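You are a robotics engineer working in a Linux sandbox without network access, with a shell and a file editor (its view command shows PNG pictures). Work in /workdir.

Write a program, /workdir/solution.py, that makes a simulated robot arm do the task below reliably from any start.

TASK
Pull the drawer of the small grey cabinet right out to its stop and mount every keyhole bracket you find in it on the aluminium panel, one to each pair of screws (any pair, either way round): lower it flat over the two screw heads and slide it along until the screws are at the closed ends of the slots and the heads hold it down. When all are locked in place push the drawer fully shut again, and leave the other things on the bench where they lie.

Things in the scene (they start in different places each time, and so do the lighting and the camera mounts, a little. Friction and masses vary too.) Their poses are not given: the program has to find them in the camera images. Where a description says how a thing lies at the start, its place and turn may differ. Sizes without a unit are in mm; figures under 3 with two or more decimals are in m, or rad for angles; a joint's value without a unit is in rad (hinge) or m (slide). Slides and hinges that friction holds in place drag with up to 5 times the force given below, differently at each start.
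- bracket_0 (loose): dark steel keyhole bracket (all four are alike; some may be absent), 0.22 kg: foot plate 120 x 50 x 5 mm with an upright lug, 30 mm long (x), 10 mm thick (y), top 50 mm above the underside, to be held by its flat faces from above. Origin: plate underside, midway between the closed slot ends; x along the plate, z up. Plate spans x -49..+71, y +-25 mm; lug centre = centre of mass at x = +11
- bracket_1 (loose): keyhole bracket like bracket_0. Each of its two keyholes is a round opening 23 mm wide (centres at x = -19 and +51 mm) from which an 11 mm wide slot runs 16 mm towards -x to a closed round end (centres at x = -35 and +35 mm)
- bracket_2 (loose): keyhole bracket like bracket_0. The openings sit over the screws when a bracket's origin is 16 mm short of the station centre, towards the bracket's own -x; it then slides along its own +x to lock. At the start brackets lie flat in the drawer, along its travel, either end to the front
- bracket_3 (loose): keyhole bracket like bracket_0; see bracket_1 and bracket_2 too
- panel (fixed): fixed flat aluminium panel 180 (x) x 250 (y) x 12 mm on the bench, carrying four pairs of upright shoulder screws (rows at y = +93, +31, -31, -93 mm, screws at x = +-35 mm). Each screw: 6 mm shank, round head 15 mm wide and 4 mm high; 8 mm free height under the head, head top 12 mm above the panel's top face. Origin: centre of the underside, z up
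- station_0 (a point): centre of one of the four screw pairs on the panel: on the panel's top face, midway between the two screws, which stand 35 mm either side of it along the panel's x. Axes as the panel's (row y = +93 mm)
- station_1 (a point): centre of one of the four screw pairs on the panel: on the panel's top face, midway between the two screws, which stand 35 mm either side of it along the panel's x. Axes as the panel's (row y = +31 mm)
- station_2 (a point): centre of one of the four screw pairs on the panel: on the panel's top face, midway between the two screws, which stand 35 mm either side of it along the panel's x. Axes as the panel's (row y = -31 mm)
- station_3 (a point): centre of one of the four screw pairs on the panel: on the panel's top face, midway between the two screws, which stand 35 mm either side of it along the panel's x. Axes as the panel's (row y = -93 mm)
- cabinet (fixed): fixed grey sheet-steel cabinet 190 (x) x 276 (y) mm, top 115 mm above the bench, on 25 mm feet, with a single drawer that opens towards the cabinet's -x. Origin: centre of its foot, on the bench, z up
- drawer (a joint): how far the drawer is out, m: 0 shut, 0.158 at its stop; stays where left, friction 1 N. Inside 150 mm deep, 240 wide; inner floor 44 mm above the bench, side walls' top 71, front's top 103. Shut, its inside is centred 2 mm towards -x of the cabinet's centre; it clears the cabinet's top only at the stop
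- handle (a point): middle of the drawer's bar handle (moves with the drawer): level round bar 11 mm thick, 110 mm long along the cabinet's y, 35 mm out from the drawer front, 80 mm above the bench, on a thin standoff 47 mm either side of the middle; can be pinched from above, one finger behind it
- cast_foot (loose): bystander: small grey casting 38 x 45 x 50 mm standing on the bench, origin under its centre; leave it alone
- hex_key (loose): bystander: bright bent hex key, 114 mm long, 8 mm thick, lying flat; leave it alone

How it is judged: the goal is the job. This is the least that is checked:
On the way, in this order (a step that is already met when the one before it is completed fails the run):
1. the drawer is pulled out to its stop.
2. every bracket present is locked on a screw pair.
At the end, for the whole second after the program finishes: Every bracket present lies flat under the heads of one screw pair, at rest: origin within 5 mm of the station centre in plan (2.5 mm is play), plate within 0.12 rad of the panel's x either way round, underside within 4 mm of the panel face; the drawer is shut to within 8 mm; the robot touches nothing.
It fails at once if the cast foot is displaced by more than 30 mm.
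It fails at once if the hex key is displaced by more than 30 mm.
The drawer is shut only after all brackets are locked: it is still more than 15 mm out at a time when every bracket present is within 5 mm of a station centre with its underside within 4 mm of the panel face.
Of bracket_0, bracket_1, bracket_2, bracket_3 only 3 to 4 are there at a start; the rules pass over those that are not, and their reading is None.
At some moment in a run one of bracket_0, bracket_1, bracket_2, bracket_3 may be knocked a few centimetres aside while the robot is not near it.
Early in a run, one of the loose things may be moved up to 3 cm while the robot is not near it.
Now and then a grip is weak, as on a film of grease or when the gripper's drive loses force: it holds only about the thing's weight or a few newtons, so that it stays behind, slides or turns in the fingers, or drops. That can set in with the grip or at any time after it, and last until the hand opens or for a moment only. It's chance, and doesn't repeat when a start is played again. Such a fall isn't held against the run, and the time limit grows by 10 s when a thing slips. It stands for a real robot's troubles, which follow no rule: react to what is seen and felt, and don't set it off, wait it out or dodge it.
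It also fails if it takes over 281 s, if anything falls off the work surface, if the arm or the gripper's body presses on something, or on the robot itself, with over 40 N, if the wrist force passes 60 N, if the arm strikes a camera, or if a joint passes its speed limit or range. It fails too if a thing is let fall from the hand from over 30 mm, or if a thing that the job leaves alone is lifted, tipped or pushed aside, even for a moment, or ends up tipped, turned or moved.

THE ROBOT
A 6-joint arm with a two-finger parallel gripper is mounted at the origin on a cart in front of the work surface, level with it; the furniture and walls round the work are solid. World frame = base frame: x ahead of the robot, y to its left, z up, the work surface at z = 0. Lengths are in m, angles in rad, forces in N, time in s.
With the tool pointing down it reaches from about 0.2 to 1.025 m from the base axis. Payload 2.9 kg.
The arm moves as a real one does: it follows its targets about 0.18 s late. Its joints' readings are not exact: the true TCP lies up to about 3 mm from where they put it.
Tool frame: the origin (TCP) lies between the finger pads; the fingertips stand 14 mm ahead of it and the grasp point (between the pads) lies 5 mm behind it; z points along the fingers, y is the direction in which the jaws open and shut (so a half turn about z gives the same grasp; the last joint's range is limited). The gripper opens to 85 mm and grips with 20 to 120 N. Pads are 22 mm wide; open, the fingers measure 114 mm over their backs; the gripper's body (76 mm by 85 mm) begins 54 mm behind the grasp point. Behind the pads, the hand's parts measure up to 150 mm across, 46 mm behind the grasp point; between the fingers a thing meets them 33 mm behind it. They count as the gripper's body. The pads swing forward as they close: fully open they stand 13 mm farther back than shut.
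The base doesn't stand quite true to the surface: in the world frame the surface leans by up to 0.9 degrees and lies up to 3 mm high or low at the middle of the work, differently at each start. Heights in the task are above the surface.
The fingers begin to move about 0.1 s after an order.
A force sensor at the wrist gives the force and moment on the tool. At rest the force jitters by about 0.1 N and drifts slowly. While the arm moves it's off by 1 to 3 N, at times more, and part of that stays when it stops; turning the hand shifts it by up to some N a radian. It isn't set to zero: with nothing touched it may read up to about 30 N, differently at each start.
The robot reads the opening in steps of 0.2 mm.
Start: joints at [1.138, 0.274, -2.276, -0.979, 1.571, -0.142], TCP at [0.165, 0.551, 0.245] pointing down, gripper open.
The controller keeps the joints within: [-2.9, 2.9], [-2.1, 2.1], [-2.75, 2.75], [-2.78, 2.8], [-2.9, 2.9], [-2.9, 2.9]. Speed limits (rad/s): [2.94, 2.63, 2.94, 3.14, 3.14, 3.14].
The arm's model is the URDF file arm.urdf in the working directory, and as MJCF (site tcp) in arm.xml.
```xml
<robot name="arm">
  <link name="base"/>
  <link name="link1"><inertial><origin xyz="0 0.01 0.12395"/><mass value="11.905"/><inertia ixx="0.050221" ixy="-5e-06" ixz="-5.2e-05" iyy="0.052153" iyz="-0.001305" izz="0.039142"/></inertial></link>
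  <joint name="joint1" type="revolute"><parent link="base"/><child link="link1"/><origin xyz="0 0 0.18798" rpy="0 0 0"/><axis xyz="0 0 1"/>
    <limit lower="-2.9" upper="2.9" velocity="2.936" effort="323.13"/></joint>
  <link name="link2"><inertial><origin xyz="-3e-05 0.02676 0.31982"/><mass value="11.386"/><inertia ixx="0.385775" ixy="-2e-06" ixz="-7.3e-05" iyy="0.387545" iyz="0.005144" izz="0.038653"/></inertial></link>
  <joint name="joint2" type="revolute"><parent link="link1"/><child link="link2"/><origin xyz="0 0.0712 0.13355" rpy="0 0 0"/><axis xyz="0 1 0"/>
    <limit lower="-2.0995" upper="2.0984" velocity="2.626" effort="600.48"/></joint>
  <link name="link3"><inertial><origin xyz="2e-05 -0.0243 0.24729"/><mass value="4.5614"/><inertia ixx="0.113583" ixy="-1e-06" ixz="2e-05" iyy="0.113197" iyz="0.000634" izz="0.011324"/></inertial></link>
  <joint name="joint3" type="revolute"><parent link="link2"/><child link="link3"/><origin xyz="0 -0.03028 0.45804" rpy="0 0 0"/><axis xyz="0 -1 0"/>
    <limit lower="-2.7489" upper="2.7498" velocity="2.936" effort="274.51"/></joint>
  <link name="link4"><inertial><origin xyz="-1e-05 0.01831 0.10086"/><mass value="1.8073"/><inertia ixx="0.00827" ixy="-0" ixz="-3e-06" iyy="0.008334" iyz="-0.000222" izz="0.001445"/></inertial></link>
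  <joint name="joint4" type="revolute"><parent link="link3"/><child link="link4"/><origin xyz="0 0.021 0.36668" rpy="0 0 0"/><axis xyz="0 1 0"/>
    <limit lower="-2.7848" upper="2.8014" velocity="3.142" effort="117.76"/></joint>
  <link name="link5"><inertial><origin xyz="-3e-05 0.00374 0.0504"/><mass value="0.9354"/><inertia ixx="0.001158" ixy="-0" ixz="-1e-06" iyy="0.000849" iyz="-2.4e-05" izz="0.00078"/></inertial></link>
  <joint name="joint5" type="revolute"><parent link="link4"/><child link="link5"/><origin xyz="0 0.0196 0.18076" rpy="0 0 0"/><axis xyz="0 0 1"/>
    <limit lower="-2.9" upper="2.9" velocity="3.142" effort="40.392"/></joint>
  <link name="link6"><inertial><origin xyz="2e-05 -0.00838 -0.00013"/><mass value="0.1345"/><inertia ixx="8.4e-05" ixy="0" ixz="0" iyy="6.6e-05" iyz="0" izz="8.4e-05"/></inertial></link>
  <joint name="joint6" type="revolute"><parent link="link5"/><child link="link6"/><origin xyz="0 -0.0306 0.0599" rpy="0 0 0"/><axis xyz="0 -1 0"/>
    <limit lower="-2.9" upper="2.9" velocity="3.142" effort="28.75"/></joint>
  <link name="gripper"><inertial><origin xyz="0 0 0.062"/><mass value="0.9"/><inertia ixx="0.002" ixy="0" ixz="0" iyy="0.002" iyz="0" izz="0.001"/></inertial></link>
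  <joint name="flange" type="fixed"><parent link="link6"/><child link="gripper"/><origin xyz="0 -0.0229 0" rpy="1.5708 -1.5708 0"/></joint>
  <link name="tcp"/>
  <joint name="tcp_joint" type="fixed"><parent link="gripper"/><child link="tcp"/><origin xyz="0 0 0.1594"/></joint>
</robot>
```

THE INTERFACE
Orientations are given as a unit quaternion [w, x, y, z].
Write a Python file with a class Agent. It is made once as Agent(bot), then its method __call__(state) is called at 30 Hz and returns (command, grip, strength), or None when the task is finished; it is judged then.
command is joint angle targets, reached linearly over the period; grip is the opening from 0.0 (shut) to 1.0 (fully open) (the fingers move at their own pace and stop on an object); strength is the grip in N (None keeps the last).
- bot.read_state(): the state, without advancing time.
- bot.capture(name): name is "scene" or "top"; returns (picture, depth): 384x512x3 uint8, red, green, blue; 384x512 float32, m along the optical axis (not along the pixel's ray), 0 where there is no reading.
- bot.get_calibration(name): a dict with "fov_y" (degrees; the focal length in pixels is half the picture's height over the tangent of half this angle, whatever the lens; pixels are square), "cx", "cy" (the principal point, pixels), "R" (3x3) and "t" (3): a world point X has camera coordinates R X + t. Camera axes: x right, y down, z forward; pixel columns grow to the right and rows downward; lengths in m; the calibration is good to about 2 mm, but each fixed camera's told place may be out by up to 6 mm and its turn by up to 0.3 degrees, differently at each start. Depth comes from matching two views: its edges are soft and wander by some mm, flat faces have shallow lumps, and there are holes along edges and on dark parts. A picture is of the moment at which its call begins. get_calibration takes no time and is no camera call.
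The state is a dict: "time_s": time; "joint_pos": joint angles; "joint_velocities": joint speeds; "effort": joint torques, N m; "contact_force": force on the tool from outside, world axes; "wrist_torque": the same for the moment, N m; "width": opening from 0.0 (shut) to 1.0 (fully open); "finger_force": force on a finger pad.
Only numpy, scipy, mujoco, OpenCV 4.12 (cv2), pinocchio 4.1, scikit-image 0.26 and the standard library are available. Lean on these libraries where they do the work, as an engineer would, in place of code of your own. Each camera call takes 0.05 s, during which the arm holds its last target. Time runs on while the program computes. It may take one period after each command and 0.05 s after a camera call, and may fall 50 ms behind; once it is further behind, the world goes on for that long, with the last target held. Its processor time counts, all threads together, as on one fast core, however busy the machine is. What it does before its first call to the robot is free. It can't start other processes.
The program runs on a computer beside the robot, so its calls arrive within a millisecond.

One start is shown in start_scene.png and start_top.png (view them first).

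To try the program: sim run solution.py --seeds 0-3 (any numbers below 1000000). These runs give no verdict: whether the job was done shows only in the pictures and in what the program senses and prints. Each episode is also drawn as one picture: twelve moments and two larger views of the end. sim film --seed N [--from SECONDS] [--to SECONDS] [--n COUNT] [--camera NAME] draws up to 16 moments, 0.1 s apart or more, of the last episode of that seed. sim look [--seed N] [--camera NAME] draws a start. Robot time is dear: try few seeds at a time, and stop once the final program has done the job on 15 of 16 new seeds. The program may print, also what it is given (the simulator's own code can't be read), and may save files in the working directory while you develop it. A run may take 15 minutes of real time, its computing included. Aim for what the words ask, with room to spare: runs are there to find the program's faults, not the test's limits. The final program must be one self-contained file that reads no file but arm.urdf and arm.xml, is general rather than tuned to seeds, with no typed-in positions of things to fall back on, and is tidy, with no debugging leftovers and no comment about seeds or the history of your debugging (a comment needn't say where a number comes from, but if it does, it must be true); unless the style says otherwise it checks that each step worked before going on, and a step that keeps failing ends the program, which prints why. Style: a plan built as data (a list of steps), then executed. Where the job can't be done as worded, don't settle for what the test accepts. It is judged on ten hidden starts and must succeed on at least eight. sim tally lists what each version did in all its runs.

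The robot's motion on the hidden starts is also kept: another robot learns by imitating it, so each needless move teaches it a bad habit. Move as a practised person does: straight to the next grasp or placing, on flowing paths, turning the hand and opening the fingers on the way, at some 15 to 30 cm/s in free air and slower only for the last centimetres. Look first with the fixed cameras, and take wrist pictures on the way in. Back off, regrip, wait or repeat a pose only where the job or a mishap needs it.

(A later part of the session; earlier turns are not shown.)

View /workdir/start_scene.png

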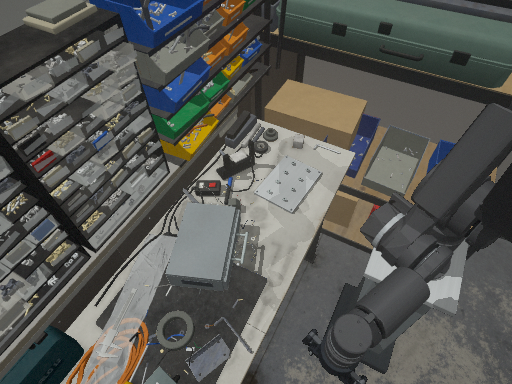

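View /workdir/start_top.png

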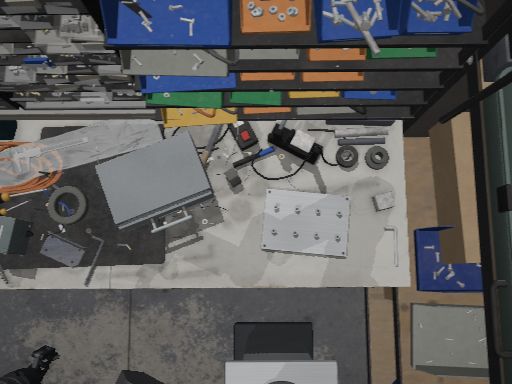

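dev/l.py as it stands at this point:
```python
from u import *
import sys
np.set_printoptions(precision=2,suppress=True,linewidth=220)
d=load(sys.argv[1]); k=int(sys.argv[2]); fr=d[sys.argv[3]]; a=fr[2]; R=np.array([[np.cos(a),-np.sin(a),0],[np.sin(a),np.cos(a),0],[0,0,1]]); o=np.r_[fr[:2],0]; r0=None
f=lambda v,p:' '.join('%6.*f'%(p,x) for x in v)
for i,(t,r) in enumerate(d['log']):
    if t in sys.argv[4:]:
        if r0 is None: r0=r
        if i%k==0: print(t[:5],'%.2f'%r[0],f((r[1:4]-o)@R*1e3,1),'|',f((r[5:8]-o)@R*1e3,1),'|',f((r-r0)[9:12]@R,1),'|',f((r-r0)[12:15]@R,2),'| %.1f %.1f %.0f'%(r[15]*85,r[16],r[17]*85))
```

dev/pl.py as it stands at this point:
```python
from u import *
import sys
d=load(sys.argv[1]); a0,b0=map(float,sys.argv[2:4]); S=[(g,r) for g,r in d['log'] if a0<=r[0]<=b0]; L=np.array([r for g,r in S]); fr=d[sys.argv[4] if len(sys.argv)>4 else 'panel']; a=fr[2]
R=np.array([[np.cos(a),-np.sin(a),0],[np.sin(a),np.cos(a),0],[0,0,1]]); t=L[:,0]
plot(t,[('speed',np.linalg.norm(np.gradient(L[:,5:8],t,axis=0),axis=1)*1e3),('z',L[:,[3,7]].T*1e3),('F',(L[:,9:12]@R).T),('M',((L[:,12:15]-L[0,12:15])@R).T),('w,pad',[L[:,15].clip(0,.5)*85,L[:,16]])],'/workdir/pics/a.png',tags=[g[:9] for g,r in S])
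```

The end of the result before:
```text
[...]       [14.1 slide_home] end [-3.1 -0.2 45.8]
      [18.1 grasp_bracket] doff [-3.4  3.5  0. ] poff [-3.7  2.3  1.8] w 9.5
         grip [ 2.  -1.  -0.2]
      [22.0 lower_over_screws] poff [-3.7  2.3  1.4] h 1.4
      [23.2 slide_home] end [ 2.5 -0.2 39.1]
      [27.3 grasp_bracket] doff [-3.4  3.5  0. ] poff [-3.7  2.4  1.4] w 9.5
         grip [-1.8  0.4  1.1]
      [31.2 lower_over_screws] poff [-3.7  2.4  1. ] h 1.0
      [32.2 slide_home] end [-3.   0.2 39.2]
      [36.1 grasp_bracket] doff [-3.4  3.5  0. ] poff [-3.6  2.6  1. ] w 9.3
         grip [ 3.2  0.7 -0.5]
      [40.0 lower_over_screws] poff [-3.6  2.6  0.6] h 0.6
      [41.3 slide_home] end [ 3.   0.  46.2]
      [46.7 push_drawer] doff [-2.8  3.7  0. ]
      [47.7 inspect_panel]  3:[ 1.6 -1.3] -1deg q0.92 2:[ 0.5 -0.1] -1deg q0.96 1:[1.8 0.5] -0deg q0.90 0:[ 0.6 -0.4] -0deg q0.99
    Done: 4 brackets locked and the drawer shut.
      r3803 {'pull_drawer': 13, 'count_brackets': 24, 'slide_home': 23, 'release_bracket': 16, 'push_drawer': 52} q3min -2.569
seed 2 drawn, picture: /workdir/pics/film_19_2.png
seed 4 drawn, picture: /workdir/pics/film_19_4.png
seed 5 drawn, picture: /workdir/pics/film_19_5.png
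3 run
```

```bash
cd /workdir; for r in r3803 r19027; do python3 dev/l.py $r 1 cab push_drawer | awk 'NR<22 || NR>50 || NR%5==0'; done; python3 dev/l.py r3803 1 panel slide_home release_bracket | head -34; python3 dev/pl.py r19027 13 32
```

View /workdir/pics/film_19_5.png

```text
push_ 44.67 -289.8    4.3   80.0 | -293.1    3.6   81.8 |    0.0    0.0    0.0 |   0.00   0.00   0.00 | 25.9 0.0 26
push_ 44.71 -288.8    4.3   80.0 | -293.5    3.4   80.4 |    1.0    0.2    0.2 |   0.02  -0.01  -0.01 | 25.9 0.0 26
push_ 44.74 -287.2    4.3   80.0 | -293.8    3.4   79.5 |    0.1   -0.5   -0.3 |  -0.01   0.00  -0.02 | 25.9 0.0 26
push_ 44.77 -285.5    4.3   80.0 | -293.9    3.4   78.9 |    0.4   -0.2    0.1 |  -0.01  -0.00  -0.02 | 25.9 0.0 26
push_ 44.81 -283.9    4.3   80.0 | -293.5    3.4   78.6 |   -0.1   -0.1   -0.2 |  -0.00   0.02  -0.01 | 25.9 0.0 26
push_ 44.84 -282.2    4.3   80.0 | -292.7    3.6   78.8 |    0.4   -0.1    0.5 |  -0.01   0.01  -0.01 | 25.9 0.0 26
push_ 44.88 -280.0    4.3   80.0 | -291.3    4.0   79.2 |   -0.2    1.0    0.8 |   0.00   0.04  -0.01 | 25.9 0.0 26
push_ 44.91 -277.1    4.3   80.0 | -289.5    4.5   79.8 |   -0.1    0.3    1.4 |   0.01   0.02  -0.01 | 25.9 0.0 26
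push_ 44.94 -273.3    4.3   80.0 | -287.8    5.0   79.9 |   -0.2    1.0    1.2 |   0.02  -0.01  -0.01 | 25.9 0.0 26
push_ 44.98 -268.9    4.3   80.0 | -286.4    5.3   79.4 |   -7.5   -1.7    4.0 |  -0.37   1.08  -0.08 | 25.9 3.3 26
push_ 45.01 -263.9    4.3   80.0 | -284.8    5.4   78.9 |   -3.8   -9.8   22.0 |  -1.48  -0.30  -0.35 | 25.9 10.6 24
push_ 45.04 -258.9    4.3   80.0 | -282.4    5.4   78.7 |   -3.6   -9.5   30.4 |  -1.52  -0.57  -0.37 | 25.9 14.3 22
push_ 45.08 -253.9    4.3   80.0 | -279.5    5.5   78.8 |   -3.9  -11.3   22.5 |  -1.98  -0.27  -0.45 | 25.9 11.0 19
push_ 45.11 -248.9    4.3   80.0 | -275.4    6.0   79.9 |   -0.3    1.2   -1.6 |   0.07   0.06  -0.02 | 25.9 0.0 15
push_ 45.14 -243.9    4.3   80.0 | -270.4    6.5   81.7 |  -17.4   -4.6  -19.4 |  -0.83   2.69   0.08 | 24.6 7.1 14
push_ 45.17 -238.9    4.3   80.0 | -264.4    7.2   84.1 |   -1.9   -0.3    0.1 |   0.02   0.11  -0.06 | 22.3 0.0 14
push_ 45.21 -233.9    4.3   80.0 | -260.0    7.4   84.5 |    0.9    0.6    3.1 |   0.02  -0.11  -0.06 | 19.5 0.0 14
push_ 45.24 -228.8    4.3   80.0 | -259.2    7.2   81.9 |   -0.3    1.1    0.9 |   0.05   0.01  -0.03 | 15.9 0.0 14
push_ 45.27 -223.9    4.3   80.0 | -259.5    6.6   78.2 |   -1.1   -0.0   -1.5 |   0.02   0.10  -0.03 | 14.2 0.0 14
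push_ 45.31 -218.9    4.3   80.0 | -257.9    6.1   75.6 |   -4.0    0.1    1.8 |   0.14   0.65   0.03 | 14.0 1.6 14
push_ 45.34 -213.8    4.3   80.0 | -253.3    6.0   75.1 |   -3.8    3.3   33.7 |   0.62  -0.40   0.13 | 14.0 8.8 14
push_ 45.48 -193.8    4.3   80.0 | -225.6    8.9   80.3 |    1.5    0.1    1.9 |  -0.07   0.27  -0.02 | 14.0 0.9 14
push_ 45.64 -168.8    4.3   80.0 | -201.1    7.5   78.4 |   -2.7    1.7    1.3 |   0.50   0.51  -0.01 | 14.0 1.4 14
push_ 45.81 -144.7    4.3   80.0 | -176.1    6.8   80.1 |   -3.4    0.4   -2.7 |   0.02   0.51   0.01 | 14.0 1.5 14
push_ 45.98 -135.2    4.3   80.0 | -150.7    7.1   83.1 |   -1.7    1.2   -1.8 |  -0.02   0.42  -0.00 | 14.0 1.2 14
push_ 46.14 -132.8    4.3   80.0 | -136.9    6.2   82.4 |   -1.2    1.7    2.0 |   0.26   0.33  -0.00 | 14.0 1.0 14
push_ 46.31 -130.5    4.3   80.0 | -134.6    4.8   80.2 |   -2.2    1.6    2.1 |   0.28   0.42  -0.01 | 14.0 1.2 14
push_ 46.34 -130.0    4.3   80.0 | -134.1    4.6   80.0 |   -2.1    1.6    1.9 |   0.30   0.43   0.00 | 14.0 1.2 14
push_ 46.38 -129.5    4.3   80.0 | -133.5    4.6   80.0 |   -2.7    2.1    1.7 |   0.36   0.43  -0.00 | 14.0 1.1 14
push_ 46.41 -129.1    4.3   80.0 | -132.9    4.5   80.0 |   -2.1    2.8    1.0 |   0.42   0.42  -0.01 | 14.0 1.1 14
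push_ 46.44 -128.6    4.3   80.0 | -132.3    4.5   80.0 |   -1.8    2.5    0.3 |   0.42   0.41  -0.02 | 14.0 1.1 14
push_ 46.48 -128.1    4.3   80.0 | -131.6    4.5   80.0 |   -1.8    2.8    0.2 |   0.43   0.40  -0.01 | 14.0 1.1 14
push_ 46.51 -127.7    4.3   80.0 | -131.0    4.4   80.0 |   -2.2    2.9    0.1 |   0.41   0.42  -0.01 | 14.0 1.1 14
push_ 46.54 -127.2    4.3   80.0 | -130.5    4.4   80.0 |   -6.6    4.1    1.9 |   0.63   1.27   0.02 | 14.0 3.6 14
push_ 46.58 -130.2    4.5   79.8 | -130.2    4.5   79.8 |  -24.2   -0.5   16.0 |  -0.13   4.52   0.09 | 14.0 12.3 24
push_ 46.61 -130.2    4.5   79.8 | -130.1    4.5   79.7 |  -34.9   -2.9   29.1 |  -0.51   6.49   0.12 | 14.0 17.5 24
push_ 46.64 -130.2    4.5   79.8 | -130.1    4.5   79.6 |  -39.6   -4.1   34.4 |  -0.70   7.35   0.15 | 14.2 19.8 24
push_ 46.67 -130.2    4.5   79.8 | -130.0    4.5   79.6 |  -39.2   -3.9   35.4 |  -0.68   7.26   0.14 | 14.2 19.5 24
push_ 46.71 -130.2    4.5   79.8 | -129.9    4.4   79.6 |   -0.1   -0.6    0.2 |  -0.06   0.02  -0.00 | 17.6 0.0 24
push_ 46.66 -284.8    2.1   80.0 | -286.7    2.1   81.7 |    0.0    0.0    0.0 |   0.00   0.00   0.00 | 25.9 0.0 26
push_ 46.69 -283.7    2.1   80.0 | -287.0    2.0   80.5 |    0.0    0.3   -0.0 |  -0.00  -0.00  -0.00 | 25.9 0.0 26
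push_ 46.73 -282.1    2.1   80.0 | -287.2    2.0   79.7 |   -0.2    0.2   -0.0 |  -0.00  -0.00  -0.00 | 25.9 0.0 26
push_ 46.76 -280.4    2.1   80.0 | -287.4    1.9   79.2 |    0.4    0.2    0.1 |   0.01  -0.01   0.00 | 25.9 0.0 26
push_ 46.79 -278.8    2.1   80.0 | -287.4    1.9   78.9 |    0.3   -0.0    0.3 |   0.01  -0.03  -0.00 | 25.9 0.2 26
push_ 46.83 -277.1    2.1   80.0 | -287.4    1.9   78.9 |    0.2   -0.1    1.3 |  -0.01  -0.03  -0.00 | 25.9 0.4 26
push_ 46.86 -274.9    2.1   80.0 | -287.1    2.0   79.0 |   -1.8   -0.5    0.9 |  -0.08   0.32  -0.02 | 25.9 0.8 26
push_ 46.89 -272.0    2.1   80.0 | -286.2    2.3   79.3 |   -4.6   -1.0    2.5 |  -0.23   0.68  -0.06 | 25.9 1.9 26
push_ 46.92 -268.3    2.1   80.0 | -284.9    2.6   79.3 |   -4.9   -4.6    3.8 |  -0.72   0.57  -0.18 | 25.9 2.8 26
push_ 46.96 -263.8    2.1   80.0 | -283.3    2.6   79.1 |   -4.2   -8.1   12.1 |  -1.17   0.24  -0.28 | 25.9 6.3 26
push_ 46.99 -258.8    2.1   80.0 | -281.2    2.6   79.0 |   -4.3   -7.2   17.1 |  -0.98   0.06  -0.24 | 25.9 8.2 26
push_ 47.02 -253.8    2.1   80.0 | -278.7    2.6   78.8 |   -4.0   -8.6   21.5 |  -1.20  -0.13  -0.28 | 25.9 10.6 23
push_ 47.06 -248.8    2.1   80.0 | -275.6    2.6   78.8 |   -4.7   -7.4   17.2 |  -1.17   0.09  -0.28 | 25.9 9.1 20
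push_ 47.09 -243.8    2.1   80.0 | -271.4    3.0   79.8 |   -0.5    1.8   -1.2 |   0.02   0.05  -0.01 | 25.9 0.0 16
push_ 47.12 -238.8    2.1   80.0 | -266.2    3.4   81.5 |   -7.8   -0.8    1.0 |  -0.10   0.79  -0.03 | 25.9 1.7 14
push_ 47.16 -233.8    2.1   80.0 | -260.7    3.9   83.3 |   -8.9   -1.9   -2.5 |  -0.11   0.60   0.01 | 23.8 0.1 14
push_ 47.19 -228.8    2.1   80.0 | -255.8    4.1   83.7 |   -3.9   -0.8    1.2 |  -0.06   0.42   0.02 | 20.8 0.9 14
push_ 47.23 -223.8    2.1   80.0 | -252.2    3.9   82.4 |   -4.3   -0.3    3.9 |   0.10   0.71   0.01 | 17.2 1.7 14
push_ 47.26 -218.8    2.1   80.0 | -248.7    3.6   80.7 |   -5.9   -0.2    4.2 |   0.09   0.97   0.01 | 14.4 2.7 14
push_ 47.29 -213.8    2.1   80.0 | -245.1    3.4   79.2 |   -3.9   -0.4    2.6 |   0.06   0.66   0.01 | 14.0 1.7 14
push_ 47.33 -208.8    2.1   80.0 | -241.0    3.3   78.2 |   -5.8    1.0    3.6 |   0.10   0.81   0.01 | 14.0 2.2 14
push_ 47.46 -188.8    2.1   80.0 | -221.8    3.4   77.4 |   -4.4   -6.0   -2.0 |  -0.73   0.76  -0.03 | 14.0 3.9 14
push_ 47.62 -163.8    2.1   80.0 | -194.4    6.8   82.4 |   -4.6    1.1    3.1 |   0.39   0.78   0.01 | 14.0 2.1 14
push_ 47.79 -139.6    2.1   80.0 | -170.9    4.3   81.8 |   -2.8    2.5   -2.0 |   0.48   0.77   0.00 | 14.0 2.2 14
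push_ 47.96 -130.0    2.1   80.0 | -146.9    4.0   82.0 |   -3.3    1.8   -1.5 |   0.49   0.68  -0.01 | 14.0 2.0 14
push_ 48.12 -127.7    2.1   80.0 | -132.8    3.4   81.5 |   -3.8    1.9    2.5 |   0.40   0.64  -0.01 | 14.0 1.8 14
push_ 48.29 -125.4    2.1   80.0 | -129.6    2.2   80.0 |   -4.3    1.8    2.3 |   0.40   0.71   0.01 | 14.0 1.9 14
push_ 48.33 -124.9    2.1   80.0 | -129.1    2.1   79.9 |   -3.8    1.5    2.2 |   0.43   0.70   0.01 | 14.0 1.9 14
push_ 48.36 -124.4    2.1   80.0 | -128.5    2.0   79.9 |   -3.7    2.5    2.0 |   0.49   0.70  -0.00 | 14.0 1.9 14
push_ 48.39 -123.9    2.1   80.0 | -127.9    2.0   79.9 |   -3.7    2.5    1.7 |   0.54   0.69  -0.00 | 14.0 1.9 14
push_ 48.42 -123.5    2.1   80.0 | -127.2    1.9   79.9 |   -3.3    3.0    1.7 |   0.57   0.69  -0.01 | 14.0 1.9 14
push_ 48.46 -123.0    2.1   80.0 | -126.7    1.9   79.9 |   -3.2    3.0    1.1 |   0.60   0.68  -0.01 | 14.0 1.9 14
push_ 48.49 -122.5    2.1   80.0 | -126.0    1.9   79.9 |   -3.0    2.8    0.7 |   0.64   0.69   0.00 | 14.0 1.9 14
push_ 48.52 -122.1    2.1   80.0 | -125.5    1.9   79.8 |   -3.3    3.0    0.6 |   0.66   0.68  -0.00 | 14.0 1.9 14
push_ 48.56 -125.2    2.0   79.8 | -125.2    2.0   79.8 |  -21.7   -1.5   13.2 |  -0.16   3.98   0.03 | 14.0 11.0 24
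push_ 48.59 -125.2    2.0   79.8 | -125.1    2.0   79.6 |  -33.4   -3.5   27.5 |  -0.55   6.11   0.05 | 14.0 16.7 24
push_ 48.62 -125.2    2.0   79.8 | -125.0    2.1   79.6 |  -38.6   -4.3   32.9 |  -0.72   7.09   0.06 | 14.0 19.4 24
push_ 48.66 -125.2    2.0   79.8 | -125.0    2.0   79.5 |  -38.1   -4.3   33.7 |  -0.68   7.04   0.07 | 14.0 19.2 24
push_ 48.69 -125.2    2.0   79.8 | -124.9    2.0   79.6 |    0.1   -1.5    0.3 |  -0.08   0.00  -0.01 | 17.6 0.0 24
slide 13.16    0.2  -90.4   60.0 |    0.5  -90.4   58.8 |    0.0    0.0    0.0 |   0.00   0.00   0.00 | 9.8 7.9 10
slide 13.19   -0.2  -90.4   60.0 |    0.8  -90.5   58.7 |   -2.0   -1.2    8.1 |  -0.10   0.43  -0.01 | 9.8 8.6 10
slide 13.22   -0.6  -90.4   60.0 |    1.2  -90.6   58.7 |   -2.5   -0.9   11.7 |  -0.04   0.58   0.00 | 9.8 8.9 10
slide 13.26   -1.2  -90.4   60.0 |    1.4  -90.7   58.7 |   -1.2   -1.3    5.5 |  -0.11   0.33  -0.01 | 9.8 8.0 10
slide 13.29   -1.9  -90.4   60.0 |    1.4  -90.7   58.7 |   -0.4   -1.5    1.7 |  -0.14   0.19  -0.01 | 9.8 7.5 10
slide 13.32   -2.6  -90.4   60.0 |    1.4  -90.7   58.7 |    0.3   -1.7    0.6 |  -0.16   0.09  -0.01 | 9.8 7.4 10
slide 13.36   -3.2  -90.4   60.0 |    1.5  -90.7   58.8 |    0.2   -1.7    0.6 |  -0.16   0.12  -0.01 | 9.8 7.4 10
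slide 13.39   -3.9  -90.4   60.0 |    1.4  -90.7   58.8 |    0.2   -1.8    0.6 |  -0.16   0.12  -0.01 | 9.8 7.4 10
slide 13.43   -4.6  -90.4   60.0 |    1.4  -90.7   58.8 |    1.5   -2.4   -7.2 |  -0.28  -0.10  -0.02 | 9.8 6.2 10
slide 13.46   -5.2  -90.4   60.0 |    1.6  -90.7   58.9 |    1.6   -1.8   -8.8 |  -0.18  -0.14  -0.03 | 9.8 5.6 10
slide 13.49   -5.9  -90.4   60.0 |    1.6  -90.8   59.0 |    2.2   -2.1   -9.0 |  -0.17  -0.23  -0.01 | 9.8 5.5 10
slide 13.53   -6.6  -90.4   60.0 |    1.3  -90.9   59.1 |    2.1   -2.2   -9.0 |  -0.19  -0.25  -0.03 | 9.8 5.5 10
slide 13.56   -7.2  -90.4   60.0 |    0.4  -90.9   58.8 |    1.8   -2.2   -7.7 |  -0.17  -0.22  -0.02 | 9.8 5.6 10
slide 13.59   -7.9  -90.4   60.0 |   -0.5  -90.9   58.7 |    4.2   -1.8    2.1 |  -0.26  -0.65  -0.04 | 9.8 7.4 10
slide 13.62   -8.6  -90.4   60.0 |   -1.6  -90.9   58.7 |    4.7   -1.9    5.9 |  -0.26  -0.77  -0.03 | 9.8 8.1 10
slide 13.66   -9.2  -90.4   60.0 |   -2.6  -90.8   58.8 |    5.7   -2.5   10.4 |  -0.26  -0.94  -0.03 | 9.8 8.6 10
slide 13.69   -9.9  -90.4   60.0 |   -3.4  -90.8   58.8 |    4.8   -2.1    7.9 |  -0.22  -0.81  -0.02 | 9.8 8.4 10
slide 13.72  -10.6  -90.4   60.0 |   -3.7  -90.9   58.8 |    2.3   -0.7   -2.3 |  -0.01  -0.30  -0.01 | 9.8 7.0 10
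slide 13.76  -11.2  -90.4   60.0 |   -3.7  -91.1   58.9 |    1.8   -1.9   -8.4 |  -0.16  -0.13  -0.02 | 9.8 5.7 10
slide 13.79  -11.9  -90.4   60.0 |   -3.5  -91.3   59.1 |    1.7   -2.0   -9.5 |  -0.17  -0.19  -0.03 | 9.8 5.5 10
slide 13.82  -12.6  -90.4   60.0 |   -3.3  -91.6   59.4 |    2.5   -1.9   -9.4 |  -0.17  -0.28  -0.03 | 9.8 5.5 10
slide 13.86  -13.3  -90.4   60.0 |   -3.7  -91.7   59.7 |    2.5   -2.2   -8.8 |  -0.19  -0.28  -0.03 | 9.8 5.5 10
slide 13.89  -13.9  -90.4   60.0 |   -4.9  -91.5   59.8 |    2.3   -1.9   -8.9 |  -0.18  -0.25  -0.03 | 9.8 5.5 10
slide 13.93  -14.6  -90.4   60.0 |   -6.6  -91.3   59.6 |    2.1   -1.7   -8.7 |  -0.16  -0.20  -0.01 | 9.8 5.5 10
slide 13.96  -15.3  -90.4   60.0 |   -8.6  -90.9   59.4 |    1.9   -1.6   -9.0 |  -0.14  -0.19  -0.02 | 9.8 5.5 10
slide 13.99  -15.9  -90.3   60.0 |  -10.4  -90.6   59.2 |    1.7   -2.1   -9.0 |  -0.15  -0.17  -0.01 | 9.8 5.5 10
slide 14.03  -16.6  -90.3   60.0 |  -12.0  -90.4   59.1 |    1.5   -1.8   -9.7 |  -0.16  -0.17  -0.01 | 9.8 5.5 10
slide 14.06  -17.3  -90.3   60.0 |  -13.2  -90.2   59.1 |    1.3   -2.1  -10.0 |  -0.17  -0.18  -0.01 | 9.8 5.5 10
slide 14.09  -17.9  -90.3   60.0 |  -14.1  -90.1   59.2 |    3.1   -2.4   -9.4 |  -0.27  -0.65  -0.01 | 9.8 5.5 10
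relea 14.12  -14.6  -90.1   59.6 |  -14.6  -90.1   59.6 |    6.3   -1.1   -8.3 |  -0.10  -1.22  -0.04 | 9.8 5.6 32
relea 14.16  -14.6  -90.1   59.6 |  -14.9  -90.3   59.9 |    6.4   -1.3   -8.2 |  -0.06  -1.23  -0.06 | 9.8 5.6 32
relea 14.24  -14.6  -90.1   59.6 |  -15.4  -90.2   60.2 |    1.1   -1.4   -8.0 |  -0.16  -0.14  -0.01 | 11.2 0.0 32
relea 14.28  -14.6  -90.1   59.6 |  -15.3  -90.2   60.3 |    2.0   -1.7   -7.6 |  -0.14  -0.22  -0.01 | 15.7 0.0 32
relea 14.31  -14.6  -90.1   59.6 |  -15.3  -90.3   60.3 |    2.1   -1.9   -7.4 |  -0.17  -0.22  -0.03 | 20.6 0.0 32
```

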